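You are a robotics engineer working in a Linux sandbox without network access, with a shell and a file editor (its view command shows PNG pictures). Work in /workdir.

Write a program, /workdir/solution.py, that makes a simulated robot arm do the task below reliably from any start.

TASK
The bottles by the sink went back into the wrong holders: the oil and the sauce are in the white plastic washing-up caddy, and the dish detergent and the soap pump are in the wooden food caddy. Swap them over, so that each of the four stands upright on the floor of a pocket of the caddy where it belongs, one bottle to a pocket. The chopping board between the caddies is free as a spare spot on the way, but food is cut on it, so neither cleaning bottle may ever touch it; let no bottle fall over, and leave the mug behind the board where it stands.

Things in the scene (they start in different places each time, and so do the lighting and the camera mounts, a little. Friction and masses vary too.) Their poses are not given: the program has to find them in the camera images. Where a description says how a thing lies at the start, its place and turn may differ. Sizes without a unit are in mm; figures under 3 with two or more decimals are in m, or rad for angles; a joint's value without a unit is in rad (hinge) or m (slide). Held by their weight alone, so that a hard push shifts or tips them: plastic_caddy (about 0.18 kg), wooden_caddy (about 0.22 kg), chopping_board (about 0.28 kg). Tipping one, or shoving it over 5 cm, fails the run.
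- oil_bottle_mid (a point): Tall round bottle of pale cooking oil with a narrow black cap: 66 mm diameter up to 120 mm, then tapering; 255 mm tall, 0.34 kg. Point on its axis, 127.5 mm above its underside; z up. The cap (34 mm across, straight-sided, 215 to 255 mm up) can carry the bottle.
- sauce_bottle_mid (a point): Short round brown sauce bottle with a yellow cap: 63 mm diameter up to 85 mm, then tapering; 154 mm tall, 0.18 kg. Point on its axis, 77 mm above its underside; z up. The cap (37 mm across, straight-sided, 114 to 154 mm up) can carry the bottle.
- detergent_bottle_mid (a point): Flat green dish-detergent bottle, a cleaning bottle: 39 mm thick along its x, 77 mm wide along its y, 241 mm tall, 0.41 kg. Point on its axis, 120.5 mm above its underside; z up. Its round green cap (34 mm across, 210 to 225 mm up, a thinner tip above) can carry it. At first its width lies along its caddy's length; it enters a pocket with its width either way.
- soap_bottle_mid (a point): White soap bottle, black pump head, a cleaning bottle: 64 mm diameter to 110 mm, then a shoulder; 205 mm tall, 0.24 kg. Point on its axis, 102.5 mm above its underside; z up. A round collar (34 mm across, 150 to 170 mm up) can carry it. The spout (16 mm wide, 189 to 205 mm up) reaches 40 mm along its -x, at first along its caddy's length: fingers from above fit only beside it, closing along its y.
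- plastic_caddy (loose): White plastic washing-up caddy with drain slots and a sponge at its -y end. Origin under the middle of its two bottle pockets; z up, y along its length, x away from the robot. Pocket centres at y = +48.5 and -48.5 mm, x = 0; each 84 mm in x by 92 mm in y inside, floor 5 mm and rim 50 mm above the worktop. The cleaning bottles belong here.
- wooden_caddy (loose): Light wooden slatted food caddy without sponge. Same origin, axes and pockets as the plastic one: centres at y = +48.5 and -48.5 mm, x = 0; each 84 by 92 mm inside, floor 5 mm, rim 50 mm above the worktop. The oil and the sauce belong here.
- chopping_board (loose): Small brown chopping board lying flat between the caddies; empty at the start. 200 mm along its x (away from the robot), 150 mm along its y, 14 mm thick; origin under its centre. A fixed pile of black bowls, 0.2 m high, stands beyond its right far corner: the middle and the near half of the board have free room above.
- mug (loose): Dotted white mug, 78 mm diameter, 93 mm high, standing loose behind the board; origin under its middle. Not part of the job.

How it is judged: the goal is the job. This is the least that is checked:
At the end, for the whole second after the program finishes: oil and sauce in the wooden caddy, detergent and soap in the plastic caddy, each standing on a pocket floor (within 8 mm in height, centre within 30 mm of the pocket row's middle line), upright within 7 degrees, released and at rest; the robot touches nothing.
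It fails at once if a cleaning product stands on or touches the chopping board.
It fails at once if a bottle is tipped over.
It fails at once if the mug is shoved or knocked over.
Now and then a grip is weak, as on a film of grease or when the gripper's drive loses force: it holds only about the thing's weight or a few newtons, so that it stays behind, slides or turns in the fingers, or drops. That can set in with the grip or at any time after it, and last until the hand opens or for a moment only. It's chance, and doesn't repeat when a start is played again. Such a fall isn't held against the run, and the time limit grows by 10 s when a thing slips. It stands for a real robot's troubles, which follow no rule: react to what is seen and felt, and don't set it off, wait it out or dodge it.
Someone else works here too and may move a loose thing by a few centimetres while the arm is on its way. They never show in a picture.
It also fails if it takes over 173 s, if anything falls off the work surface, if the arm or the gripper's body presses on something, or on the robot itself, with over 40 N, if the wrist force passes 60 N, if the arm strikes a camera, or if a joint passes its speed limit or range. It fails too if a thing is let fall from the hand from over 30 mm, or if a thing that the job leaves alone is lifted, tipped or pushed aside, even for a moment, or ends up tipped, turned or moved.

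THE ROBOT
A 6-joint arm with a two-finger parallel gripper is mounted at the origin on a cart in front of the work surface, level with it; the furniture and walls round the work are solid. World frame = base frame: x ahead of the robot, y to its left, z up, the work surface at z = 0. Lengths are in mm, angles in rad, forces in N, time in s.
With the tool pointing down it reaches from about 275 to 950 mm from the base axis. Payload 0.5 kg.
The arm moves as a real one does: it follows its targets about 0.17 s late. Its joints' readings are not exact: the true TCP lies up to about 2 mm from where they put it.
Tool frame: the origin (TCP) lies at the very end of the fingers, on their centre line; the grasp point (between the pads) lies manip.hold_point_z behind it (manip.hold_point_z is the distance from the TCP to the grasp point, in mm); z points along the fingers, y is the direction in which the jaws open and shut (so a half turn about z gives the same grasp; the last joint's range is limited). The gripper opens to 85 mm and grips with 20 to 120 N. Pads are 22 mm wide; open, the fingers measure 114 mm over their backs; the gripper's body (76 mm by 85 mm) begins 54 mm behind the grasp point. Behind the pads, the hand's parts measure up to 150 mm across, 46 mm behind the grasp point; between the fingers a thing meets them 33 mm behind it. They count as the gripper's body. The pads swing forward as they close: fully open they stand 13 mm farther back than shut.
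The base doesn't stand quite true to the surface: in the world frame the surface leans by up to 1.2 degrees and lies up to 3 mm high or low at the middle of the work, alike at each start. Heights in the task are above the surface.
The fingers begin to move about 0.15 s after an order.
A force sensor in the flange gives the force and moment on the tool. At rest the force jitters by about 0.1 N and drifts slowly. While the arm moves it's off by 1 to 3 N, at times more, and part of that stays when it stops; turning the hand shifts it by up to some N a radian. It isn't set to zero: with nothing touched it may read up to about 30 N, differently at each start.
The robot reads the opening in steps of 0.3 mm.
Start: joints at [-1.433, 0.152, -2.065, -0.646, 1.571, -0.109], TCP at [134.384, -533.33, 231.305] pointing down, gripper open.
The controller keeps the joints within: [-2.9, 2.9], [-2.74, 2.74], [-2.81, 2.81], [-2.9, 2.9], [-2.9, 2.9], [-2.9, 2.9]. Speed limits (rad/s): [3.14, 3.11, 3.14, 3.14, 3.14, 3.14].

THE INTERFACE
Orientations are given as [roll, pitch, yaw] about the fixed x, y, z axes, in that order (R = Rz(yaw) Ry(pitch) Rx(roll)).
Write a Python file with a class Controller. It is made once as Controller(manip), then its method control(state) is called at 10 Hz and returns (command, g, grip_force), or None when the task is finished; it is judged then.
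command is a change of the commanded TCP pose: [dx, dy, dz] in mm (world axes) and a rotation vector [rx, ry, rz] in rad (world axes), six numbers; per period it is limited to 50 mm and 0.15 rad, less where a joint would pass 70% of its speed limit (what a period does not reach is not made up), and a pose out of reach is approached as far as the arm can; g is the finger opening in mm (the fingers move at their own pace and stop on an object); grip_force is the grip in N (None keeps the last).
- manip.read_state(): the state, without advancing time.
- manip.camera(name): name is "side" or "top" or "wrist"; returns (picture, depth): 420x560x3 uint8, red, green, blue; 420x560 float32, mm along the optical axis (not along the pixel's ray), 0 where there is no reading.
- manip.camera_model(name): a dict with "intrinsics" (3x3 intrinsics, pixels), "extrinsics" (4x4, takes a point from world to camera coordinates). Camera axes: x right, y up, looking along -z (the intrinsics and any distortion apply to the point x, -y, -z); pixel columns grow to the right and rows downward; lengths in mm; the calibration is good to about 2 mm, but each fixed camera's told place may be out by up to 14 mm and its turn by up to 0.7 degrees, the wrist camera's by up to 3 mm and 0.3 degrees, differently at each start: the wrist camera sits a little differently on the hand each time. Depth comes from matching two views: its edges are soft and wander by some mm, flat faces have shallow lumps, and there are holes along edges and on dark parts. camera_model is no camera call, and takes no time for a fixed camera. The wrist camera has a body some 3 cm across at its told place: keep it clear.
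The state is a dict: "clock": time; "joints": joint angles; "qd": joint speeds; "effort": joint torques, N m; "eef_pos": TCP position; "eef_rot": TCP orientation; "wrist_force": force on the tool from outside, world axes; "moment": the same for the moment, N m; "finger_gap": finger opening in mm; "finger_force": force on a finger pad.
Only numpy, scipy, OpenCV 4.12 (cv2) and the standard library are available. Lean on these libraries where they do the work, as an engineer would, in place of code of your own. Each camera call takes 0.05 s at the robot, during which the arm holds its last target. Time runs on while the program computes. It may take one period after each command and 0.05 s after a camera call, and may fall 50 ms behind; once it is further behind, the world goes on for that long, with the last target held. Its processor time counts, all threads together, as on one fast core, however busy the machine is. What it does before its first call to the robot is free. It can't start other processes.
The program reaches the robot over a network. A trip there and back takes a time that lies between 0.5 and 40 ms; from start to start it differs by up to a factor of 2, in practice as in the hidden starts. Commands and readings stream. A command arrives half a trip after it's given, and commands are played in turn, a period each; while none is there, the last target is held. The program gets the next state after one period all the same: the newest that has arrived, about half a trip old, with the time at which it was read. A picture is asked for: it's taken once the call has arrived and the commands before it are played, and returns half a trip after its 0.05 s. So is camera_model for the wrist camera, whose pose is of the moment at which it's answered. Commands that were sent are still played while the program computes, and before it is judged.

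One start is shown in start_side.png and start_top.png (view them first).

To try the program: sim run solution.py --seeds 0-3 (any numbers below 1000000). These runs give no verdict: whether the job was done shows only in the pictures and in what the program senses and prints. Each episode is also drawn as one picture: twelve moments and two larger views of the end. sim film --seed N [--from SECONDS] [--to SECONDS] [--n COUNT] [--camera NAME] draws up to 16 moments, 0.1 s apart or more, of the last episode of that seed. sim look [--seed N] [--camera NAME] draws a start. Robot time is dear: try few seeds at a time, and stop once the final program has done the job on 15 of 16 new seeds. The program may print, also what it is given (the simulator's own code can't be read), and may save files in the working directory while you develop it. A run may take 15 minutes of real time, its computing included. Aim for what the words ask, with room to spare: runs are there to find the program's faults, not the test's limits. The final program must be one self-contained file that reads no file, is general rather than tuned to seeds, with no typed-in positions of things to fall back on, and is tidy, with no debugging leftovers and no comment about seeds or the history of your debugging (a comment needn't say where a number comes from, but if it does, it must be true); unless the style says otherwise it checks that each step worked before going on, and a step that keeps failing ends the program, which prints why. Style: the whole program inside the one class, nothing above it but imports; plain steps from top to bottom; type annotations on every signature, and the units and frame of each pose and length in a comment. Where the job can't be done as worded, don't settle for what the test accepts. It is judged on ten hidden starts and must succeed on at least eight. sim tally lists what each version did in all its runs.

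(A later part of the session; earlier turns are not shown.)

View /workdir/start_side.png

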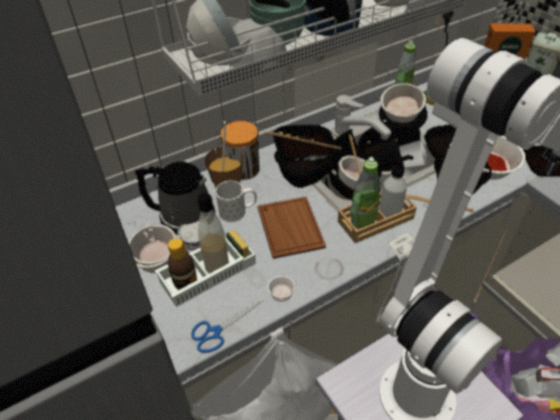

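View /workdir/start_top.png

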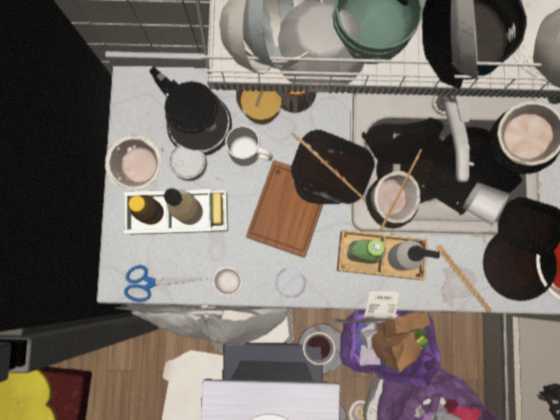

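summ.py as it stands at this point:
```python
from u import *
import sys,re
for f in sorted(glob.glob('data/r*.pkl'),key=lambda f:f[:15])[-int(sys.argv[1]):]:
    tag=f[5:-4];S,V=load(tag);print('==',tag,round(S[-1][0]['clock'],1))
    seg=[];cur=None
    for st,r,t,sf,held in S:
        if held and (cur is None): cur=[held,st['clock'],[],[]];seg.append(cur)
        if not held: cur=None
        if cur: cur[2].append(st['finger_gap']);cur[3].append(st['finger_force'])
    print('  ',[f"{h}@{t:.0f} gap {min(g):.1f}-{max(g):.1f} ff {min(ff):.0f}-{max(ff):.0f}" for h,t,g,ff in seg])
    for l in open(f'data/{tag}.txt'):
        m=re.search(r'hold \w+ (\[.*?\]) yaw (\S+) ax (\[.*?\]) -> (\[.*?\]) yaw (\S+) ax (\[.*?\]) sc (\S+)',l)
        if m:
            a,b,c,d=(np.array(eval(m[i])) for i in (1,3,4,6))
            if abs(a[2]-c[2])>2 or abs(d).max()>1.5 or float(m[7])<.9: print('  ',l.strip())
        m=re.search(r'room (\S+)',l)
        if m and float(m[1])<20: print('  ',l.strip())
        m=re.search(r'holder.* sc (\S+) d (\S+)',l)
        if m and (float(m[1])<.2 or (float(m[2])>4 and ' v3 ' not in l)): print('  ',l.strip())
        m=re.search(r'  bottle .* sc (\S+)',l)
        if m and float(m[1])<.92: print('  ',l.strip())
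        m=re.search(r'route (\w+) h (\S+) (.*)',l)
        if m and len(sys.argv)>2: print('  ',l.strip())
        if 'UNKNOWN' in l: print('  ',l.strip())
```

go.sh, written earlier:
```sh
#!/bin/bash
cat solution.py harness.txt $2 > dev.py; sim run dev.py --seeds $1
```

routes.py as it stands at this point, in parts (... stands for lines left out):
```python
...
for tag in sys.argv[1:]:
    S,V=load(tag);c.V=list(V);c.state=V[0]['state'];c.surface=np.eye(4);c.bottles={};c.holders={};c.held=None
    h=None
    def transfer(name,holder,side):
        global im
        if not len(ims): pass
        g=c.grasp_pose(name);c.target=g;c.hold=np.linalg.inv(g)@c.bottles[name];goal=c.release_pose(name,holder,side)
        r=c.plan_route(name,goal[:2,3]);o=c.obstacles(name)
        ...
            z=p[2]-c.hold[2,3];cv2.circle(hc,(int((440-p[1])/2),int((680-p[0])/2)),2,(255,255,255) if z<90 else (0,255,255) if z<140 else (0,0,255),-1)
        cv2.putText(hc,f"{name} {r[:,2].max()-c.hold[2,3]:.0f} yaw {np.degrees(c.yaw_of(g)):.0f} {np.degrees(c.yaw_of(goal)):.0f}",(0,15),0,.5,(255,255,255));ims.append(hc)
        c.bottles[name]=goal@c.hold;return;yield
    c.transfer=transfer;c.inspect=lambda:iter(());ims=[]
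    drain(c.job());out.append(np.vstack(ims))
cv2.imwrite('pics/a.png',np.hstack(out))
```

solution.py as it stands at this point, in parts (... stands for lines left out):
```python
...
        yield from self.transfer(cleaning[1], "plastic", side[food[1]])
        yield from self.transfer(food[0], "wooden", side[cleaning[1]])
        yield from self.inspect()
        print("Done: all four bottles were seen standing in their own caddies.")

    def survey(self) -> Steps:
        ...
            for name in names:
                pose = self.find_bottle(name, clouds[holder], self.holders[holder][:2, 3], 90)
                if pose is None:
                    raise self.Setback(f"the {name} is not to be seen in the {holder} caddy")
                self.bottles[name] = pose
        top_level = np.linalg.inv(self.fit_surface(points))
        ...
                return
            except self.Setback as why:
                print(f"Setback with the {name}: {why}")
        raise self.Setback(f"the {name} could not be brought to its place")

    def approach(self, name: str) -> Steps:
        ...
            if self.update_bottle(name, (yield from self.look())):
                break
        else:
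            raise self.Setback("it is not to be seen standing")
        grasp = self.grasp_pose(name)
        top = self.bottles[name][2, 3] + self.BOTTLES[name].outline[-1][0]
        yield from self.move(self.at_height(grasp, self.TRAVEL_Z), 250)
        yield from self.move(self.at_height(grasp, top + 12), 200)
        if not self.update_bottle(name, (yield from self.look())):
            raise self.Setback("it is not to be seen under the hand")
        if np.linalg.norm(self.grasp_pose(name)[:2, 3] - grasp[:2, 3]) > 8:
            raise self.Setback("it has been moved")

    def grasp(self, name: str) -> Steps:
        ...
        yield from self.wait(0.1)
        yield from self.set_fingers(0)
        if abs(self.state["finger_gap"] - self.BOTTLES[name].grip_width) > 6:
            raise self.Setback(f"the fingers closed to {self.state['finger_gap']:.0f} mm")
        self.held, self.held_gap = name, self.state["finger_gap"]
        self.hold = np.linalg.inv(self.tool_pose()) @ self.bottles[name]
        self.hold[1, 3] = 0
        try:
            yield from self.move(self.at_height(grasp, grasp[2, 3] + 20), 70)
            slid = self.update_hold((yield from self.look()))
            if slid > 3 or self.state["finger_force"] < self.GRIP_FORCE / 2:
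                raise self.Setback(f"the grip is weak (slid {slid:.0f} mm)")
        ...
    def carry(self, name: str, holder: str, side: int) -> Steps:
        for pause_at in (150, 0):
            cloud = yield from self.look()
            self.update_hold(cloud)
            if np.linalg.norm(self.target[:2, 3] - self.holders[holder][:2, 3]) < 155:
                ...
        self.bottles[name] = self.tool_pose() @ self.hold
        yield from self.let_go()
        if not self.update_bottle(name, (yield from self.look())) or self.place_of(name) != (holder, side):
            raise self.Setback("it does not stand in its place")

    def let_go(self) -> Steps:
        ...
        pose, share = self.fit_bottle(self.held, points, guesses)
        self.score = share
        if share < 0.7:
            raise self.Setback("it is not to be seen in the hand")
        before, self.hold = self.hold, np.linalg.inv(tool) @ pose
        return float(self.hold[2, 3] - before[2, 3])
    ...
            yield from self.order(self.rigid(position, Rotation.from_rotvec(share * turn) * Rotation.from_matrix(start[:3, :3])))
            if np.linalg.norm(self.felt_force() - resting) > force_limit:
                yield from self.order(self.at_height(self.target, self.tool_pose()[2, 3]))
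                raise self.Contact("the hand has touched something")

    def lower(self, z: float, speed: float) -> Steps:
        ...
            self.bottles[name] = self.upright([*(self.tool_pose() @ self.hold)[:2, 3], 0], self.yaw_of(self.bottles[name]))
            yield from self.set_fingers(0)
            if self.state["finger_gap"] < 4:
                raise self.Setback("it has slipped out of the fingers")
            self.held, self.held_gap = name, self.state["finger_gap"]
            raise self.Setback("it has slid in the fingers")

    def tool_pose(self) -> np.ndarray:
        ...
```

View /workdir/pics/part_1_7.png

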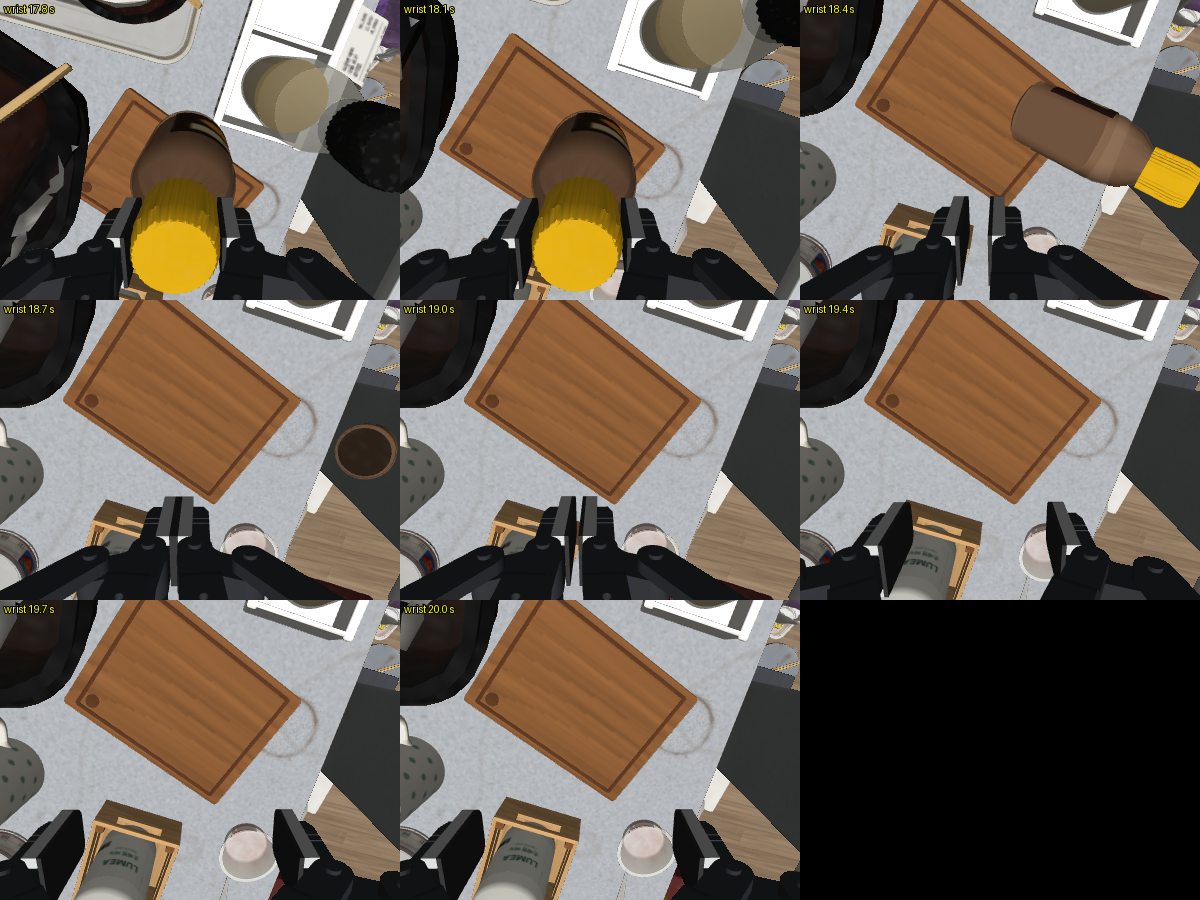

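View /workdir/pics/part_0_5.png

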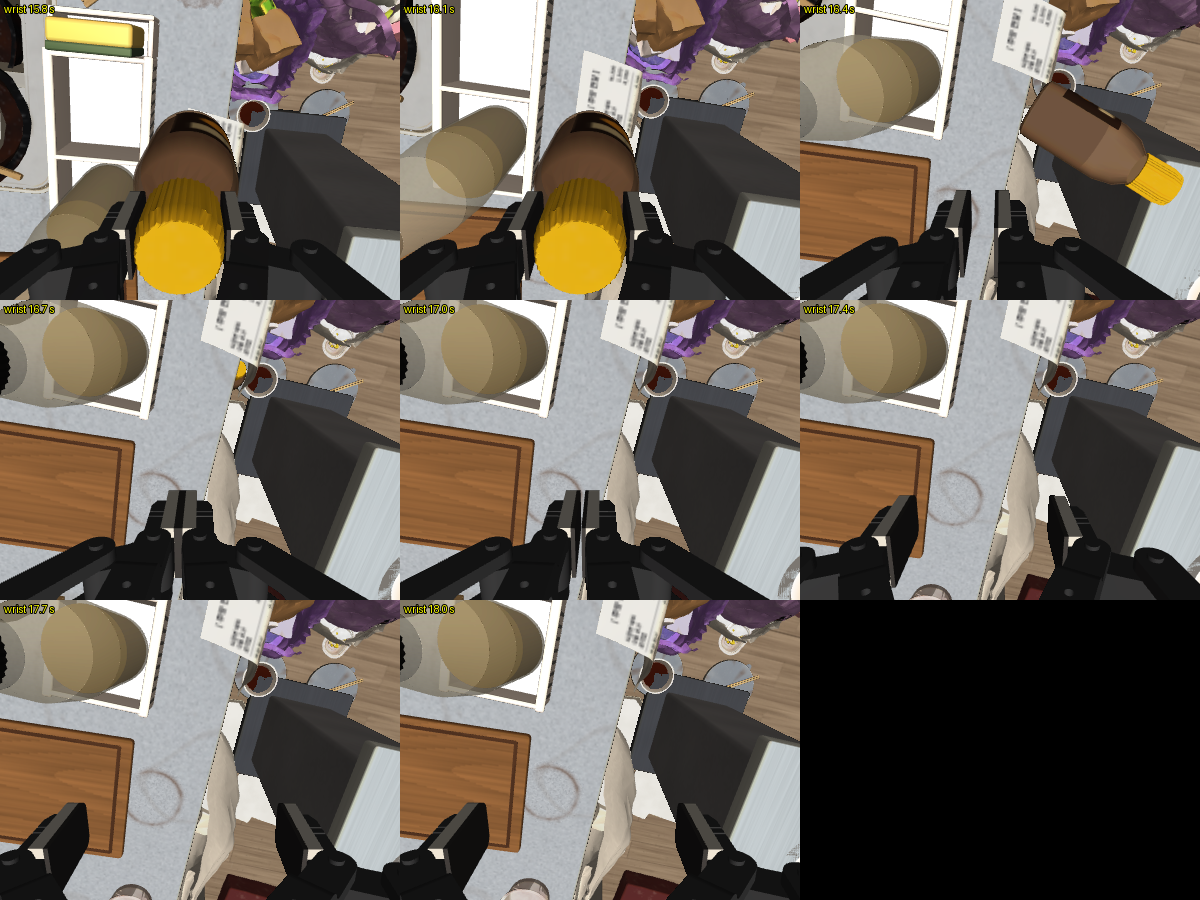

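```bash
cd /workdir; cp solution.py v2.py; cat > solution.py <<'E'
from typing import Any, Generator, NamedTuple

import cv2
import numpy as np
from scipy import ndimage, optimize, sparse, spatial
from scipy.spatial.transform import Rotation


class Controller:
    """Swaps four bottles between two caddies in five moves, with the board as the spare spot.

    Lengths are in mm, angles in rad, forces in N and times in s. A pose is a 4x4 matrix. The frames:
      work    the world frame, tilted and shifted so that the worktop is z = 0 (the world frame until the survey)
      tool    origin at the TCP, z along the fingers, y across the jaws; the wrist camera sits on its +x side
      bottle  origin in the middle of the underside, z up the axis, x along the spout or the width
      holder  origin under the middle of a caddy's pockets or of the board, z up, x away from the robot
    A step is a generator that yields one command per control period.
    """

    Command = tuple[np.ndarray, float, float]  # pose change (mm and rad, world axes), opening (mm), grip (N)
    Steps = Generator[Command, None, Any]
    Place = tuple[str, int]  # a holder, and the sign of the pocket's y in the holder frame (0 on the board)

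    class Bottle(NamedTuple):
        outline: tuple[tuple[float, float, float], ...]  # rows of z, half size in x, half size in y; mm, bottle frame
        grip_z: float  # mm, bottle frame: where the grasp point goes
        grip_width: float  # mm across the cap or collar
        is_round: bool

    class Setback(Exception):
        """A step has not worked."""

    class Contact(Setback):
        """The wrist has felt more force than the motion allows."""

    BOTTLES = {
        "oil": Bottle(((0, 32, 32), (120, 32, 32), (140, 29.5, 29.5), (165, 26, 26), (185, 20, 20),
                       (205, 15, 15), (215, 16, 16), (255, 16, 16)), 234, 34, True),
        "sauce": Bottle(((0, 31, 31), (85, 30, 30), (97, 27.5, 27.5), (106, 24, 24), (114, 18.5, 18.5),
                         (154, 17.5, 17.5)), 136, 37, True),
        "detergent": Bottle(((0, 36, 22), (75, 35, 22), (130, 32.5, 21), (160, 30, 18.5), (180, 23.5, 17.5),
                             (200, 16.5, 16), (225, 16, 16), (226, 10, 10), (241, 5.5, 5.5)), 217, 34, False),
        "soap": Bottle(((0, 31, 31), (110, 31, 31), (120, 26, 26), (138, 16, 16), (169, 15.5, 15.5),
                        (170, 7, 7), (205, 7, 7)), 173, 34, False),
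    }
    FOOD, CLEANING = ("oil", "sauce"), ("soap", "detergent")
    FIELD_CORNER = np.array([-60, -60, -15])  # mm, bottle frame: the first voxel of a distance field
    POCKET_Y, FLOOR_Z, RIM_Z, BOARD_Z = 48.5, 5.0, 50.0, 14.0  # mm, holder frame
    # The open hand as columns (two fingers, two knuckles, body, camera): x, y, radius, z of the lower end.
    HAND = np.array([[0, 48, 13, 0], [0, -48, 13, 0], [0, 55, 22, -45], [0, -55, 22, -45],
                     [0, 0, 42, -70], [77, 9, 22, -120]])  # mm, tool frame
    USUAL_YAW = -np.pi / 2  # rad, work frame: jaws across the caddies, camera away from the fridge
    SURVEY_Z, TRAVEL_Z = 380.0, 300.0  # mm, work frame: the empty hand's TCP for wide views, and clear of the bottles
    CARRY_Z = 85.0  # mm, work frame: the lowest height of a carried bottle's underside
    OPEN = 85.0  # mm
    GRIP_FORCE = 60.0  # N
    PERIOD = 0.1  # s

    def __init__(self, manip: Any) -> None:
        self.fields = {name: self.distance_field(name) for name in self.BOTTLES}
        self.skins = {name: np.argwhere(np.abs(field) < 0.5)[::25] + self.FIELD_CORNER
                      for name, field in self.fields.items()}  # surface points; mm, bottle frame
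        self.manip = manip
        self.state: dict = {}
        self.surface = np.eye(4)  # pose of the work frame; mm, world frame
        self.top_correction = np.eye(4)  # brings the top camera's points in line with the wrist's; mm, work frame
        self.target = np.eye(4)  # commanded tool pose; mm, work frame
        self.opening = self.OPEN  # commanded finger opening, mm
        self.clutter = np.empty((0, 3))  # points on everything but the bottles; mm, work frame
        self.holders: dict[str, np.ndarray] = {}  # poses; mm, work frame
        self.bottles: dict[str, np.ndarray] = {}  # poses where they last stood; mm, work frame
        self.held: str | None = None  # the bottle in the hand
        self.held_pose = np.eye(4)  # its pose; mm, tool frame
        self.held_gap = 0.0  # the finger opening on it, mm
        self.steps = self.job()

    def control(self, state: dict) -> Command | None:
        """Runs the job for one period."""
        self.state = state
        try:
            return next(self.steps, None)
        except self.Setback as why:
            print(f"Giving up: {why}.")
            return None

    # ------------------------------------------------------------------ the job

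    def job(self) -> Steps:
        """Parks one food bottle on the board, then keeps refilling the pocket that was just emptied."""
        self.target = self.tool_pose()
        yield from self.survey()

        # The camera hangs over the -y side of the hand, and gets as low as the tall bottles' tops when the hand is
        # at the short sauce. This order keeps the oil, and where possible the detergent, off that side of the sauce.
        side = {name: self.place_of(name)[1] for name in self.BOTTLES}
        food = sorted(self.FOOD, key=side.get)
        cleaning = sorted(self.CLEANING, key=side.get, reverse=True) if food[0] == "sauce" else self.CLEANING

        yield from self.transfer(food[0], ("board", 0))
        yield from self.transfer(cleaning[0], ("plastic", side[food[0]]))
        yield from self.transfer(food[1], ("wooden", side[cleaning[0]]))
        yield from self.transfer(cleaning[1], ("plastic", side[food[1]]))
        yield from self.transfer(food[0], ("wooden", side[cleaning[1]]))
        yield from self.inspect()
        print("Done: all four bottles were seen standing in their own caddies.")

    def survey(self) -> Steps:
        """Finds the worktop, the holders, the bottles and the clutter."""
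        # The sauce's yellow cap and the green detergent show roughly where the caddies are (mm, world frame).
        points, colours = self.view("top")
        rough = {"plastic": self.colour_blob(points, colours, (18, 35), 120, (115, 195)),
                 "wooden": self.colour_blob(points, colours, (38, 75), 65, (120, 265))}
        rough["board"] = (rough["plastic"] + rough["wooden"]) / 2

        # Look at each holder from nearby, the nearest first, and measure the worktop's lean.
        yield from self.move(self.tool_down([*self.target[:2, 3], self.SURVEY_Z], self.USUAL_YAW), 350)
        distances = {holder: np.linalg.norm(spot - self.target[:3, 3]) for holder, spot in rough.items()}
        clouds = {}
        for holder in sorted(rough, key=distances.get):
            clouds[holder] = yield from self.look_from_above(rough[holder])
        self.surface = self.fit_surface(np.vstack(list(clouds.values())))
        level = np.linalg.inv(self.surface)
        self.target = level @ self.target
        clouds = {holder: self.apply(level, cloud) for holder, cloud in clouds.items()}

        for holder, cloud in clouds.items():
            pose = self.find_holder(holder, cloud, self.upright([*rough[holder][:2], 0]), 100, np.radians(36))
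            if pose is None:
                raise self.Setback(f"the holder '{holder}' is not to be seen")
            self.holders[holder] = pose

        clutter = self.thinned(np.vstack(list(clouds.values())), 6, 6)
        for holder, names in (("plastic", self.FOOD), ("wooden", self.CLEANING)):
            for name in names:
                pose = self.find_bottle(name, clouds[holder], self.holders[holder][:2, 3])
                if pose is not None:
                    self.bottles[name] = pose
                if pose is None or self.place_of(name)[0] != holder:
                    raise self.Setback(f"the {name} is not to be seen in the {holder} caddy")
            x, y, z = self.apply(np.linalg.inv(self.holders[holder]), clutter).T
            clutter = clutter[(np.abs(x) > 50) | (np.abs(y) > 110) | (z < self.RIM_Z + 5)]
        self.clutter = clutter[clutter[:, 2] < self.SURVEY_Z - 40]

        top_level = np.linalg.inv(self.fit_surface(points))
        shift = self.bottles["sauce"][:2, 3] - self.apply(top_level, rough["plastic"])[:2]
        self.top_correction = self.upright([*shift, 0]) @ top_level @ self.surface

    def transfer(self, name: str, place: Place) -> Steps:
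        """Brings a bottle to a place. After a setback it starts over from wherever the bottle then is."""
        for _ in range(6):
            try:
                if not self.held:
                    yield from self.approach(name)
                    yield from self.grasp(name)
                yield from self.carry(name, place)
                yield from self.set_down(name, place)
                return
            except self.Setback as why:
                print(f"Setback with the {name}: {why}.")
        raise self.Setback(f"the {name} could not be brought to its place")

    def approach(self, name: str) -> Steps:
        """Finds the bottle anew and brings the open fingers to 12 mm above its top."""
        yield from self.let_go()
        x, y = self.bottles[name][:2, 3]  # mm, work frame
        for viewpoint in ([x, y, self.TRAVEL_Z], [x, y - 20, self.SURVEY_Z], [x, y - 130, self.SURVEY_Z]):
            yield from self.move(self.tool_down(viewpoint, self.USUAL_YAW), 350)
            if self.update_bottle(name, (yield from self.look())):
                break
        else:
            raise self.Setback("it is not to be seen standing")

        grasp = self.grasp_pose(name)  # mm, work frame
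        yield from self.move(self.at_height(grasp, self.TRAVEL_Z), 250)
        yield from self.move(self.at_height(grasp, self.bottles[name][2, 3] + self.height_of(name) + 12), 200)
        if not self.update_bottle(name, (yield from self.look())):
            raise self.Setback("it is not to be seen under the hand")
        if np.linalg.norm(self.grasp_pose(name)[:2, 3] - grasp[:2, 3]) > 8:
            raise self.Setback("it has been moved")

    def grasp(self, name: str) -> Steps:
        """Grips the cap and lifts it 20 mm. If the grip does not hold, the bottle is put back."""
        grasp = self.grasp_pose(name)  # mm, work frame
        yield from self.move(self.at_height(grasp, self.target[2, 3]), 100)
        yield from self.move(grasp, 45, force_limit=8)
        yield from self.wait(0.1)
        yield from self.set_fingers(0)
        if abs(self.state["finger_gap"] - self.BOTTLES[name].grip_width) > 6:
            raise self.Setback(f"the fingers closed to {self.state['finger_gap']:.0f} mm")

        self.held, self.held_gap = name, self.state["finger_gap"]
        self.held_pose = np.linalg.inv(self.tool_pose()) @ self.bottles[name]
        try:
            yield from self.move(self.at_height(grasp, grasp[2, 3] + 20), 70)
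            slid = self.update_held((yield from self.look()))
            if slid > 3 or self.state["finger_force"] < self.GRIP_FORCE / 2:
                raise self.Setback(f"the grip is weak ({self.state['finger_force']:.0f} N, slid {slid:.0f} mm)")
        except self.Setback:
            still_held, self.held = self.held, None
            if still_held:
                yield from self.lower(grasp[2, 3], 10)
            raise

    def carry(self, name: str, place: Place) -> Steps:
        """Carries the bottle to above its place, stopping 150 mm short of the holder to see if that has moved."""
        holder = place[0]
        for stop_short in (150, 0):
            cloud = yield from self.look()
            self.update_held(cloud)
            if np.linalg.norm(self.target[:2, 3] - self.holders[holder][:2, 3]) < 155:
                self.update_holder(holder, cloud)
            goal = self.release_pose(name, place)  # mm, work frame
            route = self.plan_route(name, goal[:2, 3])
            close = np.linalg.norm(route[:, :2] - self.holders[holder][:2, 3], axis=1) < stop_short
            if close.any():
                route = route[:np.argmax(close) + 1]
            goal[:3, 3] = route[-1]
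            yield from self.move(self.at_height(self.target, route[0, 2]), 120)
            yield from self.move(goal, 240, via=route)

    def set_down(self, name: str, place: Place) -> Steps:
        """Lines the bottle up with its place, lowers it until it touches, lets go and checks that it stands."""
        holder = place[0]
        cloud = yield from self.look()
        self.update_held(cloud)
        if not self.update_holder(holder, cloud):
            raise self.Setback(f"the holder '{holder}' is not to be seen")
        goal = self.release_pose(name, place)  # mm, work frame
        if np.linalg.norm(goal[:2, 3] - self.target[:2, 3]) > 12:
            raise self.Setback("its place has moved")
        yield from self.move(self.at_height(goal, self.target[2, 3]), 100)

        # Each stage: down to this height above the goal (mm) at this speed (mm/s); slow at the rim and the floor.
        stages = ((8, 35), (-6, 7)) if holder == "board" else ((54, 60), (38, 15), (6, 35), (-6, 7))
        for above_goal, speed in stages:
            if (yield from self.lower(goal[2, 3] + above_goal, speed)):
                break
        self.update_held((yield from self.look()))
        self.bottles[name] = self.tool_pose() @ self.held_pose
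        if self.place_of(name) != place:
            raise self.Setback("it has not come down in its place")

        yield from self.let_go()
        if not self.update_bottle(name, (yield from self.look())) or self.place_of(name) != place:
            raise self.Setback("it does not stand in its place")

    def let_go(self) -> Steps:
        """Opens the fingers and rises clear of all bottles."""
        self.held = None
        if self.opening != self.OPEN:
            yield from self.set_fingers(self.OPEN)
        if self.target[2, 3] < self.TRAVEL_Z:
            yield from self.move(self.at_height(self.target, self.TRAVEL_Z), 250)

    def inspect(self) -> Steps:
        """Checks that all four bottles still stand where they were put."""
        for holder, names in (("wooden", self.FOOD), ("plastic", self.CLEANING)):
            cloud = yield from self.look_from_above(self.holders[holder][:3, 3])
            for name in names:
                if not self.update_bottle(name, cloud) or self.place_of(name)[0] != holder:
                    raise self.Setback(f"the {name} is no longer to be seen standing in the {holder} caddy")

    # ------------------------------------------------------------------ planning

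    def place_of(self, name: str) -> Place:
        """The place in which a bottle stands upright; the holder is "" if there is none."""
        for holder, frame in self.holders.items():
            pose = np.linalg.inv(frame) @ self.bottles[name]  # mm, holder frame
            x, y, z = pose[:3, 3]
            if pose[2, 2] < np.cos(np.radians(6)):
                continue
            if holder == "board" and abs(x) < 85 and abs(y) < 60 and abs(z - self.BOARD_Z) < 6:
                return holder, 0
            if holder != "board" and abs(x) < 28 and abs(abs(y) - self.POCKET_Y) < 32 and abs(z - self.FLOOR_Z) < 6:
                return holder, int(np.sign(y))
        return "", 0

    def grasp_pose(self, name: str) -> np.ndarray:
        """The tool pose (mm, work frame) that grips a standing bottle from above."""
        pose = self.bottles[name]
        tcp = self.apply(pose, [0, 0, self.BOTTLES[name].grip_z]) - [0, 0, self.manip.hold_point_z]
        return self.roomiest(name, [self.tool_down(tcp, yaw) for yaw in self.tool_yaws(name, self.yaw_of(pose))], 25)

    def release_pose(self, name: str, place: Place) -> np.ndarray:
        """The tool pose (mm, work frame) at which the held bottle stands upright in a place."""
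        holder, side = place
        frame = self.holders[holder]
        spots = [[0, side * self.POCKET_Y, self.FLOOR_Z]]  # mm, holder frame
        if holder == "board":
            # As far back as the mug and the bowls allow, so that the other bottles can pass in front.
            tall = self.apply(np.linalg.inv(frame), self.clutter[self.clutter[:, 2] > 35])[:, :2]
            spots = [[x, 20, self.BOARD_Z] for x in (40, 20, 0, -20, -40)
                     if x < 0 or np.linalg.norm(tall - [x, 20], axis=1).min() > 70]
        tools = []
        for spot in spots:
            for yaw in self.tool_yaws(name, self.yaw_of(frame) + np.pi / 2):
                tool = self.tool_down([0, 0, 0], yaw)
                straighten, _ = Rotation.align_vectors([0, 0, 1], (tool @ self.held_pose)[:3, 2])
                tool[:3, :3] = straighten.as_matrix() @ tool[:3, :3]
                tool[:3, 3] = self.apply(frame, spot) - (tool @ self.held_pose)[:3, 3]
                tools.append(tool)
        return self.roomiest(name, tools, 35 if holder == "board" else 25)

    def tool_yaws(self, name: str, bottle_yaw: float) -> np.ndarray:
        """The tool yaws that suit a bottle at the given yaw, the best first (rad, work frame)."""
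        if self.BOTTLES[name].is_round:
            return self.USUAL_YAW + np.radians([0, 15, -15, 30, -30, 45, -45, 60, 75, 90])
        lowest = self.USUAL_YAW - np.radians(50)  # keeps the last joint within its range
        return np.array([(bottle_yaw - lowest) % np.pi + lowest])

    def roomiest(self, name: str, tools: list[np.ndarray], enough: float) -> np.ndarray:
        """Of the tool poses (mm, work frame), the first with `enough` mm round the hand, or else the freest."""
        obstacles = self.obstacles(name)
        tcp = tools[0][:3, 3]
        nearby = (np.linalg.norm(obstacles[:, :2] - tcp[:2], axis=1) < 220) & (obstacles[:, 2] > tcp[2] - enough)
        room = [min(self.hand_clearance(tool, obstacles[nearby]), enough) for tool in tools]
        return tools[np.argmax(room - 0.1 * np.arange(len(tools)))]

    def hand_clearance(self, tool: np.ndarray, obstacles: np.ndarray) -> float:
        """The room (mm) between obstacle points and the hand coming down to a tool pose (both mm, work frame)."""
        local = self.apply(np.linalg.inv(tool), obstacles)[:, None]  # mm, tool frame
        beside = np.linalg.norm(local[..., :2] - self.HAND[:, :2], axis=2) - self.HAND[:, 2]
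        below = local[..., 2] - self.HAND[:, 3]
        return float(np.maximum(beside, below).min(initial=np.inf))

    def obstacles(self, name: str) -> np.ndarray:
        """Points (mm, work frame) on everything known, except the named bottle."""
        others = [self.apply(pose, self.skins[other]) for other, pose in self.bottles.items() if other != name]
        return np.vstack([self.clutter, *others])

    def plan_route(self, name: str, goal: np.ndarray) -> np.ndarray:
        """TCP waypoints from here to above the goal's x, y (all mm, work frame).

        In case the bottle slips, the route stays low and over the worktop, and goes round things rather than over.
        """
        cell = 5.0  # mm
        start = self.target[:2, 3]
        corner = np.minimum(start, goal) - 200
        shape = tuple((np.abs(goal - start) / cell).astype(int) + 80)
        known = self.obstacles(name)
        obstacles = np.vstack([known, self.unknown_obstacles(known)])
        cells, inside = self.grid_cells(obstacles, corner, shape, cell)
        heights = np.full(shape, -100.0)  # mm, work frame; stays at -100 off the worktop
        np.maximum.at(heights, cells, obstacles[inside, 2])

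        def tallest_within(half_x: float, half_y: float) -> np.ndarray:
            """The highest z (mm, work frame) in an ellipse with these half axes (mm) round each cell."""
            size = (2 * round(half_y / cell) + 1, 2 * round(half_x / cell) + 1)
            return cv2.dilate(heights, cv2.getStructuringElement(cv2.MORPH_ELLIPSE, size))

        def climb_to_clear(radius: float) -> np.ndarray:
            """How far (mm) the bottle must rise above CARRY_Z to clear all that is within the radius (mm)."""
            return np.clip(tallest_within(radius, radius) + 15 - self.CARRY_Z, 0, None)

        # A cell costs more where the bottle or the hand must climb, close to things, and near the worktop's edge.
        low_tcp = self.CARRY_Z + self.held_pose[2, 3]  # mm, work frame
        climb = np.maximum(climb_to_clear(50), tallest_within(80, 55) - 15 - low_tcp)
        worktop = ndimage.binary_closing(np.pad(heights > -8, 10, "edge"), iterations=10)[10:-10, 10:-10]
        from_edge = cell * (ndimage.distance_transform_edt(worktop) - ndimage.distance_transform_edt(~worktop))
        cost = (1 + climb / 10 + sum(climb_to_clear(radius) for radius in (60, 70, 85)) / 100
                + (np.clip(40 - from_edge, 0, None) / 12) ** 2)

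        path = self.cheapest_path(cost, ((start - corner) / cell).astype(int), ((goal - corner) / cell).astype(int))
        xy = corner + cell * (ndimage.gaussian_filter1d(path + 0.5, 2, axis=0, mode="nearest"))
        xy = np.vstack([start, xy[1:-1], goal])
        ramps = -8.0 * np.clip(np.abs(np.arange(-40, 41)) - 2, 0, None)  # mm: start each climb early, end it late
        rise = ndimage.grey_dilation(climb[self.grid_cells(xy, corner, shape, cell)[0]], structure=ramps, mode="nearest")
        return np.column_stack([xy, low_tcp + ndimage.gaussian_filter1d(rise, 1.5, mode="nearest")])

    @staticmethod
    def cheapest_path(cost: np.ndarray, start: np.ndarray, goal: np.ndarray) -> np.ndarray:
        """The cheapest chain of grid cells (row, column) from the start cell to the goal cell."""
        index = np.arange(cost.size).reshape(cost.shape)
        graph = sparse.csr_array((cost.size, cost.size))
        for step in ((0, 1), (1, 0), (1, 1), (1, -1)):
            a, b = index[1:-1, 1:-1].ravel(), np.roll(index, step, (0, 1))[1:-1, 1:-1].ravel()
            graph += sparse.csr_array(((cost.flat[a] + cost.flat[b]) * np.hypot(*step), (a, b)), graph.shape)
        _, onward = sparse.csgraph.dijkstra(graph, directed=False, indices=index[tuple(goal)], return_predecessors=True)
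        path = [index[tuple(start)]]
        while onward[path[-1]] >= 0:
            path.append(onward[path[-1]])
        return np.column_stack(np.unravel_index(path, cost.shape))

    # ------------------------------------------------------------------ seeing

    def view(self, camera: str) -> tuple[np.ndarray, np.ndarray]:
        """A camera's points (mm, work frame) and their colours, without the smeared ones at depth edges."""
        picture, depth = self.manip.camera(camera)
        model = self.manip.camera_model(camera)
        kernel = np.ones((3, 3), np.uint8)
        spread = cv2.dilate(depth, kernel) - cv2.erode(np.where(depth > 0, depth, np.float32(1e4)), kernel)
        rows, columns = np.nonzero((depth > 0) & (spread < 0.05 * depth))
        rays = np.column_stack([columns, rows, np.ones_like(rows)]) @ np.linalg.inv(model["intrinsics"]).T
        points = rays * [1, -1, -1] * depth[rows, columns, None]  # mm, camera frame
        return self.apply(np.linalg.inv(model["extrinsics"] @ self.surface), points), picture[rows, columns]

    def look(self) -> Steps:
        """Lets the arm settle and returns the wrist camera's points (mm, work frame), without fingers and floor."""
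        yield from self.wait(0.4)
        points, _ = self.view("wrist")
        x, y, z = self.apply(np.linalg.inv(self.tool_pose()), points).T  # mm, tool frame
        fingers = (z < 10) & (np.abs(x) < 35) & (np.abs(y) > self.state["finger_gap"] / 2 - 5) & (np.abs(y) < 85)
        return points[~fingers & (points[:, 2] > -30)]

    def look_from_above(self, spot: np.ndarray) -> Steps:
        """Takes a wide wrist view of a spot and returns its points (both mm, work frame)."""
        yield from self.move(self.tool_down([spot[0], spot[1] - 30, self.SURVEY_Z], self.USUAL_YAW), 350)
        return (yield from self.look())

    def update_holder(self, holder: str, cloud: np.ndarray) -> bool:
        """Finds a holder anew in the points (mm, work frame); the bottles in it move along. False if unseen."""
        pose = self.find_holder(holder, cloud, self.holders[holder], 50, np.radians(15))
        if pose is None:
            return False
        for name in self.bottles:
            if self.place_of(name)[0] == holder:
                self.bottles[name] = pose @ np.linalg.inv(self.holders[holder]) @ self.bottles[name]
        self.holders[holder] = pose
        return True

    def update_bottle(self, name: str, cloud: np.ndarray) -> bool:
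        """Finds a standing bottle and its holder anew in the points (mm, work frame). False if unseen."""
        holder, _ = self.place_of(name)
        if holder:
            self.update_holder(holder, cloud)
        pose = self.find_bottle(name, cloud, self.bottles[name][:2, 3])
        if pose is not None:
            self.bottles[name] = pose
        return pose is not None

    def update_held(self, cloud: np.ndarray) -> float:
        """Measures how the bottle hangs in the hand from the points (mm, work frame). Returns how far it slid, mm."""
        tool = self.tool_pose()
        expected = tool @ self.held_pose  # mm, work frame
        x, y, z = self.apply(np.linalg.inv(expected), cloud).T  # mm, bottle frame
        points = self.thinned(cloud[(np.hypot(x, y) < 48) & (z > self.RIM_Z)], 3, 1)
        guesses = [expected @ self.upright([0, 0, -slide]) for slide in range(-6, 50, 3)]
        pose, share = self.fit_bottle(self.held, points, guesses)
        if share < 0.7:
            raise self.Setback("it is not to be seen in the hand")
        before, self.held_pose = self.held_pose, np.linalg.inv(tool) @ pose
        return float(self.held_pose[2, 3] - before[2, 3])

    def unknown_obstacles(self, known: np.ndarray) -> np.ndarray:
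        """What the top camera sees at carrying height, apart from the hand and the known points (mm, work frame)."""
        points = self.apply(self.top_correction, self.view("top")[0])
        points = points[(points[:, 2] > self.CARRY_Z) & (points[:, 2] < self.TRAVEL_Z - 20)
                        & (np.linalg.norm(points[:, :2] - self.target[:2, 3], axis=1) > 90)]
        points = self.thinned(points, 10, 5)
        distances, _ = spatial.KDTree(known[known[:, 2] > self.RIM_Z]).query(points)
        return points[distances > 15]

    def colour_blob(self, points: np.ndarray, colours: np.ndarray, hues: tuple[int, int], least_saturation: int,
                    heights: tuple[float, float]) -> np.ndarray:
        """The middle of the largest patch of points with an OpenCV hue and a z in the ranges (mm, world frame)."""
        hue, saturation, value = cv2.cvtColor(colours[None], cv2.COLOR_RGB2HSV)[0].T
        chosen = ((hue >= hues[0]) & (hue <= hues[1]) & (saturation > least_saturation) & (value > 60)
                  & (points[:, 2] > heights[0]) & (points[:, 2] < heights[1]))
        blobs = self.clusters(points[chosen], 10)
        if not blobs:
            raise self.Setback("the top camera does not show both the sauce's yellow cap and the green detergent")
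        return np.median(max(blobs, key=len), axis=0)

    def fit_surface(self, points: np.ndarray) -> np.ndarray:
        """The pose of the worktop's plane among the points (both mm, world frame)."""
        points = points[np.abs(points[:, 2]) < 25][::20]
        terms = np.column_stack([points[:, :2], np.ones(len(points))])
        plane = np.array([0, 0, np.median(points[:, 2])])
        for band in (9, 6, 4, 3, 2.5, 2.5):  # mm
            on_plane = np.abs(terms @ plane - points[:, 2]) < band
            plane = np.linalg.lstsq(terms[on_plane], points[on_plane, 2], rcond=None)[0]
        return self.rigid([0, 0, plane[2]], Rotation.from_rotvec([plane[1], -plane[0], 0]))

    def find_holder(self, holder: str, cloud: np.ndarray, guess: np.ndarray, reach: int,
                    turn: float) -> np.ndarray | None:
        """A holder's pose among the points, within `reach` mm and `turn` rad of a guess (all mm, work frame).

        A plan of the caddy's rim or the board's edge is matched to a 1 mm map of where it is high and where low.
        """
        half = 120  # mm, half the plan's size
        x, y = np.abs(np.mgrid[-half:half + 1, -half:half + 1])  # mm, holder frame
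        z = cloud[:, 2]
        if holder == "board":
            high, low = np.abs(z - self.BOARD_Z) < 5, z < 5
            outside = np.maximum(x - 100, y - 75)
            plan = -np.sign(outside) * (np.abs(outside) < 10)
        else:
            high, low = np.abs(z - self.RIM_Z) < 7, z < self.RIM_Z / 2
            to_wall = np.minimum(np.abs(np.maximum(x - 44.5, y - 2 * self.POCKET_Y)), np.where(x < 44.5, y, np.inf))
            plan = np.interp(to_wall, [0, 2, 5, 7, 10], [1, 1, 0, -0.4, 0])
        plan = (plan / np.abs(plan).sum()).astype(np.float32)

        corner, shape = guess[:2, 3] - half - reach - 0.5, (2 * (half + reach) + 1,) * 2
        highs, lows = (cv2.GaussianBlur(self.count_map(cloud[mask], corner, shape, 1), (0, 0), 1) for mask in (high, low))
        votes = (highs - lows) / (highs + lows + 0.05)
        best_score, best = 0.14, None
        yaw = self.yaw_of(guess)
        for turns in (np.arange(-turn, turn + 0.01, np.radians(3)), np.radians(np.arange(-2, 2.1, 0.5))):
            for trial in yaw + turns:
                turned = cv2.warpAffine(plan, cv2.getRotationMatrix2D((half, half), np.degrees(trial), 1), plan.shape)
                _, score, _, (column, row) = cv2.minMaxLoc(cv2.matchTemplate(votes, turned, cv2.TM_CCORR))
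                if score > best_score:
                    best_score, yaw = score, trial
                    best = self.upright([*(guess[:2, 3] + [row, column] - reach), 0], trial)
        return best

    def find_bottle(self, name: str, cloud: np.ndarray, near: np.ndarray) -> np.ndarray | None:
        """The pose of a standing bottle among the points, within 150 mm of the x, y `near` (all mm, work frame)."""
        height = self.height_of(name)
        others = np.array([pose[:2, 3] for other, pose in self.bottles.items() if other != name]).reshape(-1, 2)
        cloud = cloud[(np.linalg.norm(cloud[:, :2] - near, axis=1) < 200) & (cloud[:, 2] > self.RIM_Z + 25)]
        best_share, best = 0.86, None
        for top in self.clusters(cloud[(cloud[:, 2] > height - 8) & (cloud[:, 2] < height + 25)], 4):
            peak = np.percentile(top[:, 2], 90)
            centre = top[top[:, 2] > peak - 5, :2].mean(axis=0)
            if np.linalg.norm(centre - near) > 150 or np.any(np.linalg.norm(others - centre, axis=1) < 35):
                continue
            points = self.thinned(cloud[np.linalg.norm(cloud[:, :2] - centre, axis=1) < 42], 3, 1)
            axis = self.upright([-14 if name == "soap" else 0, 0, 0])  # mm: the spout draws the top off the axis
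            yaws = [0.0] if self.BOTTLES[name].is_round else np.arange(0, 2 * np.pi, np.pi / 8)
            guesses = [self.upright([*centre, peak - height], yaw) @ axis for yaw in yaws]
            pose, share = self.fit_bottle(name, points, guesses)
            if share > best_share and -8 < pose[2, 3] < self.BOARD_Z + 6:
                best_share, best = share, pose
        return best

    def fit_bottle(self, name: str, points: np.ndarray, guesses: list[np.ndarray]) -> tuple[np.ndarray, float]:
        """Refines the best guess at a bottle's pose (mm, work frame). Also returns the share of points that fit."""
        if len(points) < 60:
            return guesses[0], 0.0
        errors = [np.minimum(np.abs(self.distance(name, guess, points)), 8).mean() for guess in guesses]
        pivot = self.upright([0, 0, self.BOTTLES[name].grip_z])  # mm, bottle frame
        start = guesses[np.argmin(errors)] @ pivot

        def changed(change: np.ndarray) -> np.ndarray:
            """The pose after a shift (mm) and a turn about the cap (0.01 rad), both in the bottle frame."""
            return start @ self.rigid(change[:3], Rotation.from_rotvec(change[3:] / 100)) @ np.linalg.inv(pivot)

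        def misfit(change: np.ndarray) -> np.ndarray:
            """The points' distances from the bottle (mm), and a weak pull towards the guess."""
            return np.r_[self.distance(name, changed(change), points), 0.3 * change]

        def slopes(change: np.ndarray) -> np.ndarray:
            """The misfit's Jacobian, by steps large enough for the voxel grid."""
            return optimize.approx_fprime(change, misfit, 0.2)

        fit = optimize.least_squares(misfit, np.zeros(6), slopes, loss="cauchy", f_scale=2, ftol=1e-3, max_nfev=30)
        return changed(fit.x), float(np.mean(np.abs(fit.fun[:-6]) < 3.5))

    def distance_field(self, name: str) -> np.ndarray:
        """Signed distances (mm) from a bottle's surface, on 1 mm voxels from FIELD_CORNER in the bottle frame."""
        x, y, z = (axis + low for axis, low in zip(np.ogrid[:121, :121, :291], self.FIELD_CORNER))
        levels, half_x, half_y = np.array(self.BOTTLES[name].outline).T
        power = np.interp(z, [195, 210], [3.4, 2]) if name == "detergent" else 2  # squarish below its cap
        solid = (np.abs(x / np.interp(z, levels, half_x)) ** power
                 + np.abs(y / np.interp(z, levels, half_y)) ** power < 1)
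        if name == "soap":
            solid |= (x > -12) & (x < 40) & (np.abs(y) < 8) & (z > 189)  # the spout
        solid &= (z >= 0) & (z < levels[-1])
        field = ndimage.distance_transform_edt(~solid) - ndimage.distance_transform_edt(solid)
        return ndimage.gaussian_filter(field - 0.5 * np.sign(field), 0.8)

    def distance(self, name: str, pose: np.ndarray, points: np.ndarray) -> np.ndarray:
        """The signed distances (mm) of points from a bottle at a pose (both mm, work frame)."""
        voxels = self.apply(np.linalg.inv(pose), points) - self.FIELD_CORNER
        return ndimage.map_coordinates(self.fields[name], voxels.T, order=1, cval=50.0)

    def height_of(self, name: str) -> float:
        """A bottle's height, mm."""
        return self.BOTTLES[name].outline[-1][0]

    # ------------------------------------------------------------------ moving

    def move(self, goal: np.ndarray, speed: float, force_limit: float = 25, via: np.ndarray | None = None) -> Steps:
        """Moves the tool through waypoints to a pose (both mm, work frame) at `speed` mm/s.

        Stops and raises Contact if the wrist force changes by more than `force_limit` N.
        """
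        corners = np.vstack([self.target[:3, 3], *([] if via is None else via), goal[:3, 3]])
        along = np.r_[0, np.cumsum(np.linalg.norm(np.diff(corners, axis=0), axis=1))]  # mm
        start = Rotation.from_matrix(self.target[:3, :3])
        turn = (Rotation.from_matrix(goal[:3, :3]) * start.inv()).as_rotvec()
        periods = int(max(along[-1] / speed, np.linalg.norm(turn) / 0.8) / self.PERIOD) + 1
        ramp = int(along[-1] / (periods * self.PERIOD) / 70) + 1  # periods to reach full speed, at 70 mm/s each
        resting = self.felt_force()
        for share in np.cumsum(np.convolve(np.ones(periods), np.ones(ramp))) / (periods * ramp):
            position = [np.interp(share * along[-1], along, axis) for axis in corners.T]
            rotation = Rotation.from_rotvec(share * turn) * start
            yield from self.order(self.rigid(position, rotation))
            if np.linalg.norm(self.felt_force() - resting) > force_limit:
                yield from self.order(self.rigid(self.tool_pose()[:3, 3], rotation))
                raise self.Contact("the hand has touched something")

    def lower(self, z: float, speed: float) -> Steps:
        """Lowers the TCP to z (mm, work frame) at `speed` mm/s. Returns whether a touch stopped it first."""
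        try:
            yield from self.move(self.at_height(self.target, z), speed, force_limit=5)
        except self.Contact:
            return True
        return False

    def set_fingers(self, opening: float) -> Steps:
        """Orders a finger opening (mm) and waits until the fingers stand still."""
        self.opening = opening
        yield from self.wait(0.4)
        for _ in range(20):
            before = self.state["finger_gap"]
            yield from self.wait(self.PERIOD)
            if abs(self.state["finger_gap"] - before) < 0.4:
                return
        raise self.Setback("the fingers do not come to rest")

    def wait(self, seconds: float) -> Steps:
        """Holds the commanded pose."""
        for _ in range(round(seconds / self.PERIOD)):
            yield from self.order(self.target)

    def order(self, pose: np.ndarray) -> Steps:
        """Commands a tool pose (mm, work frame) for one period, and watches that a held bottle stays held."""
        old, new = self.surface @ self.target, self.surface @ pose  # mm, world frame
        turn = Rotation.from_matrix(new[:3, :3] @ old[:3, :3].T).as_rotvec()
        self.target = pose
        yield np.r_[new[:3, 3] - old[:3, 3], turn], self.opening, self.GRIP_FORCE

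        if self.held and self.state["finger_gap"] < self.held_gap - 4:
            name, self.held = self.held, None
            self.bottles[name] = self.upright([*self.tool_pose()[:2, 3], 0])
            yield from self.set_fingers(0)
            if self.state["finger_gap"] < 4:
                raise self.Setback("it has slipped out of the fingers")
            self.held, self.held_gap = name, self.state["finger_gap"]
            raise self.Setback("it has slid in the fingers")

    def tool_pose(self) -> np.ndarray:
        """The measured tool pose (mm, work frame)."""
        in_world = self.rigid(self.state["eef_pos"], Rotation.from_euler("xyz", self.state["eef_rot"]))
        return np.linalg.inv(self.surface) @ in_world

    def felt_force(self) -> np.ndarray:
        """The wrist force (N) in the tool frame, where the sensor's offset stays the same as the hand turns."""
        return Rotation.from_euler("xyz", self.state["eef_rot"]).apply(self.state["wrist_force"], inverse=True)

    # ------------------------------------------------------------------ geometry (mm and rad, in the caller's frame)

    @staticmethod
    def rigid(position: Any, rotation: Rotation) -> np.ndarray:
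        """The pose with a position (mm) and a rotation."""
        pose = np.eye(4)
        pose[:3, :3], pose[:3, 3] = rotation.as_matrix(), position
        return pose

    def upright(self, position: Any, yaw: float = 0.0) -> np.ndarray:
        """The pose at a position (mm) and a yaw (rad) with its z up."""
        return self.rigid(position, Rotation.from_rotvec([0, 0, yaw]))

    def tool_down(self, position: Any, yaw: float) -> np.ndarray:
        """The pose at a position (mm) and a yaw (rad) with its z down."""
        return self.rigid(position, Rotation.from_euler("xyz", [np.pi, 0, yaw]))

    @staticmethod
    def at_height(pose: np.ndarray, z: float) -> np.ndarray:
        """A copy of a pose with another z (mm)."""
        moved = pose.copy()
        moved[2, 3] = z
        return moved

    @staticmethod
    def yaw_of(pose: np.ndarray) -> float:
        """The heading (rad) of a pose's x axis."""
        return float(np.arctan2(pose[1, 0], pose[0, 0]))

    @staticmethod
    def apply(pose: np.ndarray, points: Any) -> np.ndarray:
        """Takes points (mm) from a pose's own frame to the frame that the pose is given in."""
        return np.asarray(points) @ pose[:3, :3].T + pose[:3, 3]

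    @staticmethod
    def grid_cells(points: np.ndarray, corner: np.ndarray, shape: tuple[int, ...],
                   cell: float) -> tuple[tuple[np.ndarray, ...], np.ndarray]:
        """The rows and columns of points (mm) on an x-y grid of `cell` mm from `corner` (mm), and which are on it."""
        cells = np.floor((points[:, :2] - corner) / cell).astype(int)
        inside = np.all((cells >= 0) & (cells < shape), axis=1)
        return tuple(cells[inside].T), inside

    def count_map(self, points: np.ndarray, corner: np.ndarray, shape: tuple[int, ...], cell: float) -> np.ndarray:
        """How many points (mm) lie in each cell of an x-y grid of `cell` mm from `corner` (mm)."""
        counts = np.zeros(shape, np.float32)
        np.add.at(counts, self.grid_cells(points, corner, shape, cell)[0], 1)
        return counts

    def clusters(self, points: np.ndarray, cell: float) -> list[np.ndarray]:
        """The groups of at least 40 points (mm) that hang together on an x-y grid of `cell` mm."""
        if len(points) == 0:
            return []
        corner = points[:, :2].min(axis=0)
        shape = tuple((np.ptp(points[:, :2], axis=0) / cell).astype(int) + 2)
        labels, _ = ndimage.label(self.count_map(points, corner, shape, cell), np.ones((3, 3)))
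        labels = labels[self.grid_cells(points, corner, shape, cell)[0]]
        return [points[labels == label] for label in np.flatnonzero(np.bincount(labels) >= 40)]

    @staticmethod
    def thinned(points: np.ndarray, cell: float, fewest: int) -> np.ndarray:
        """One point (mm) from each cube of `cell` mm that holds at least `fewest` of them."""
        keys = np.floor(points / cell).astype(np.int64) @ [1 << 40, 1 << 20, 1]
        _, first, counts = np.unique(keys, return_index=True, return_counts=True)
        return points[first[counts >= fewest]]
E
python3 - <<'E'
s=open('/workdir/harness.txt').read()
s=s.replace('update_hold(','update_held(').replace('s.hold_point_z=m','s.HPZ=m').replace('s.hold[','s.held_pose[').replace('s.hold)','s.held_pose)').replace('b=s.hold;','b=s.held_pose;').replace('s.HPZ=m','s.hold_point_z=m')
s=s.replace("r=super().find_holder(h,c,g,*a);","_sc.clear(); r=super().find_holder(h,c,g,*a); s.score=max(_sc);")
s=s.replace("r=super().find_bottle(n,*a);","s.score=0; r=super().find_bottle(n,*a);")
s=s.replace("b=s.held_pose; r=","b=s.held_pose; s.score=0; r=")
s=s.replace("class _Manip:","_sc=[]; _mm=cv2.minMaxLoc\ndef _m(x):\n    r=_mm(x); _sc.append(r[1]); return r\ncv2.minMaxLoc=_m\nclass _Manip:")
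s+='''    def fit_bottle(s,*a):
        r=super().fit_bottle(*a); s.score=max(s.score,r[1]); return r
'''
s=s.replace("""s.note(f"  let_go tcp""","""s.held and s.note(f"  let_go tcp""")
open('/workdir/harness.txt','w').write(s)
s=open('/workdir/drop.txt').read().replace('s.hold)','s.held_pose)');open('/workdir/drop.txt','w').write(s)
s=open('/workdir/routes.py').read().replace('c.hold=','c.held_pose=').replace('c.hold[','c.held_pose[').replace('c.hold;','c.held_pose;').replace('name,holder,side','name,place').replace('c.transfer=transfer;','c.transfer=transfer;c.unknown_obstacles=lambda k:k[:0];');open('/workdir/routes.py','w').write(s)
E
cd /workdir; awk 'length>120' solution.py; python3 routes.py r217870737 r218007333 r218507740304 && time ./go.sh 9-12; python3 summ.py 4
```

```text
        rise = ndimage.grey_dilation(climb[self.grid_cells(xy, corner, shape, cell)[0]], structure=ramps, mode="nearest")
        highs, lows = (cv2.GaussianBlur(self.count_map(cloud[mask], corner, shape, 1), (0, 0), 1) for mask in (high, low))
Done: all four bottles were seen standing in their own caddies.
Done: all four bottles were seen standing in their own caddies.
Done: all four bottles were seen standing in their own caddies.
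seed 9: ran (101.87 s, 4.16 s of it while the program computed)
  peaks (forces smoothed over 0.04 s; joint_speed as a share of its limit): {'wrist_N': 12.69, 'joint_speed': 0.24}
  printed:
    LOG /workdir/data/r219023181742
    Done: all four bottles were seen standing in their own caddies.
seed 10: ran (112.19 s, 4.58 s of it while the program computed)
  peaks (forces smoothed over 0.04 s; joint_speed as a share of its limit): {'wrist_N': 13.3, 'joint_speed': 0.23}
  printed:
    LOG /workdir/data/r219023243830
    Setback with the detergent: the grip is weak (60 N, slid 3 mm).
    Done: all four bottles were seen standing in their own caddies.
seed 11: ran (102.92 s, 3.61 s of it while the program computed)
  peaks (forces smoothed over 0.04 s; joint_speed as a share of its limit): {'wrist_N': 10.87, 'joint_speed': 0.26}
  printed:
    LOG /workdir/data/r219023575825
    Done: all four bottles were seen standing in their own caddies.
seed 12: ran (104.21 s, 3.98 s of it while the program computed)
  peaks (forces smoothed over 0.04 s; joint_speed as a share of its limit): {'wrist_N': 15.72, 'joint_speed': 0.25}
  printed:
    LOG /workdir/data/r219023537832
    Done: all four bottles were seen standing in their own caddies.
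seed 9 drawn, picture: /workdir/pics/film_30_9.png
seed 10 drawn, picture: /workdir/pics/film_30_10.png
seed 11 drawn, picture: /workdir/pics/film_30_11.png
seed 12 drawn, picture: /workdir/pics/film_30_12.png
4 run
== r219023181742 100.2
   ['oil@12 gap 33.0-33.3 ff 60-61', 'soap@29 gap 30.9-30.9 ff 59-61', 'sauce@47 gap 35.8-35.8 ff 59-61', 'detergent@67 gap 31.8-31.8 ff 59-61', 'oil@85 gap 33.0-33.3 ff 60-61']
   33.9 v19   holder plastic None sc 0.13 d -1.0
   33.9 v20   UNKNOWN 1 [497. 323.  90.]
   52.6 v29   holder wooden [390.6, -242.5, 0.0] yaw 2.0 ax [0.0, 0.0] sc 0.16 d 1.4
   71.0 v39   holder plastic [507.3, 292.0, 0.0] yaw 3.5 ax [0.0, 0.0] sc 0.33 d 5.0
   73.1 v41   holder plastic [502.3, 292.0, 0.0] yaw 4.0 ax [0.0, 0.0] sc 0.40 d 5.0
== r219023243830 110.5
   ['sauce@12 gap 35.8-35.8 ff 59-62', 'detergent@29 gap 31.5-31.8 ff 55-60', 'detergent@37 gap 31.8-31.8 ff 60-61', 'oil@55 gap 33.3-33.3 ff 60-61', 'soap@73 gap 31.2-31.2 ff 59-61', 'sauce@94 gap 35.8-35.8 ff 59-61']
   29.3 v16   hold detergent [-0.6, -2.8, 199.4] yaw -180.0 ax [-0.0, 0.8] -> [0.6, -2.2, 202.8] yaw 179.8 ax [-0.2, 0.2] sc 1.00 gap 31.5
   41.6 v22   holder plastic None sc 0.10 d -1.0
   78.5 v42   holder plastic [501.9, 249.6, 0.0] yaw -3.5 ax [0.0, -0.0] sc 0.14 d 3.2
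   97.3 v52   holder wooden [455.3, -261.2, 0.0] yaw 7.0 ax [0.0, 0.0] sc 0.15 d 2.2
== r219023537832 102.6
   ['sauce@12 gap 35.8-35.8 ff 60-62', 'soap@29 gap 30.6-30.9 ff 59-61', 'oil@47 gap 33.0-33.0 ff 60-62', 'detergent@66 gap 31.5-31.8 ff 60-61', 'sauce@86 gap 35.8-35.8 ff 60-61']
   13.2 v8   UNKNOWN 1 [ 447. -234.  181.]
   33.8 v19   holder plastic [536.1, 239.0, 0.0] yaw 2.5 ax [0.0, 0.0] sc 0.27 d 5.0
   35.5 v21   holder plastic [531.1, 236.0, 0.0] yaw 3.0 ax [0.0, 0.0] sc 0.27 d 5.8
   71.1 v39   holder plastic [535.1, 238.0, 0.0] yaw 2.0 ax [0.0, 0.0] sc 0.30 d 4.1
   73.2 v41   holder plastic [531.1, 237.0, 0.0] yaw 2.5 ax [0.0, 0.0] sc 0.38 d 4.1
   89.4 v49   holder wooden [451.0, -254.8, 0.0] yaw 6.0 ax [0.0, 0.0] sc 0.16 d 2.2
== r219023575825 101.3
   ['oil@11 gap 33.3-33.3 ff 60-61', 'soap@28 gap 30.9-30.9 ff 59-60', 'sauce@47 gap 35.8-35.8 ff 58-60', 'detergent@67 gap 31.8-31.8 ff 59-61', 'oil@86 gap 33.3-33.3 ff 60-61']
   12.6 v8   UNKNOWN 1 [508. 270. 170.]
   33.8 v19   holder plastic None sc 0.13 d -1.0
   52.7 v29   holder wooden [390.2, -268.8, 0.0] yaw -5.0 ax [0.0, -0.0] sc 0.16 d 1.0
   52.7 v30   UNKNOWN 1 [507. 146. 178.]
   73.6 v41   holder plastic [503.2, 222.8, 0.0] yaw -7.0 ax [0.0, -0.0] sc 0.41 d 4.1

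real	2m55.537s
user	0m0.046s
sys	0m0.000s
```

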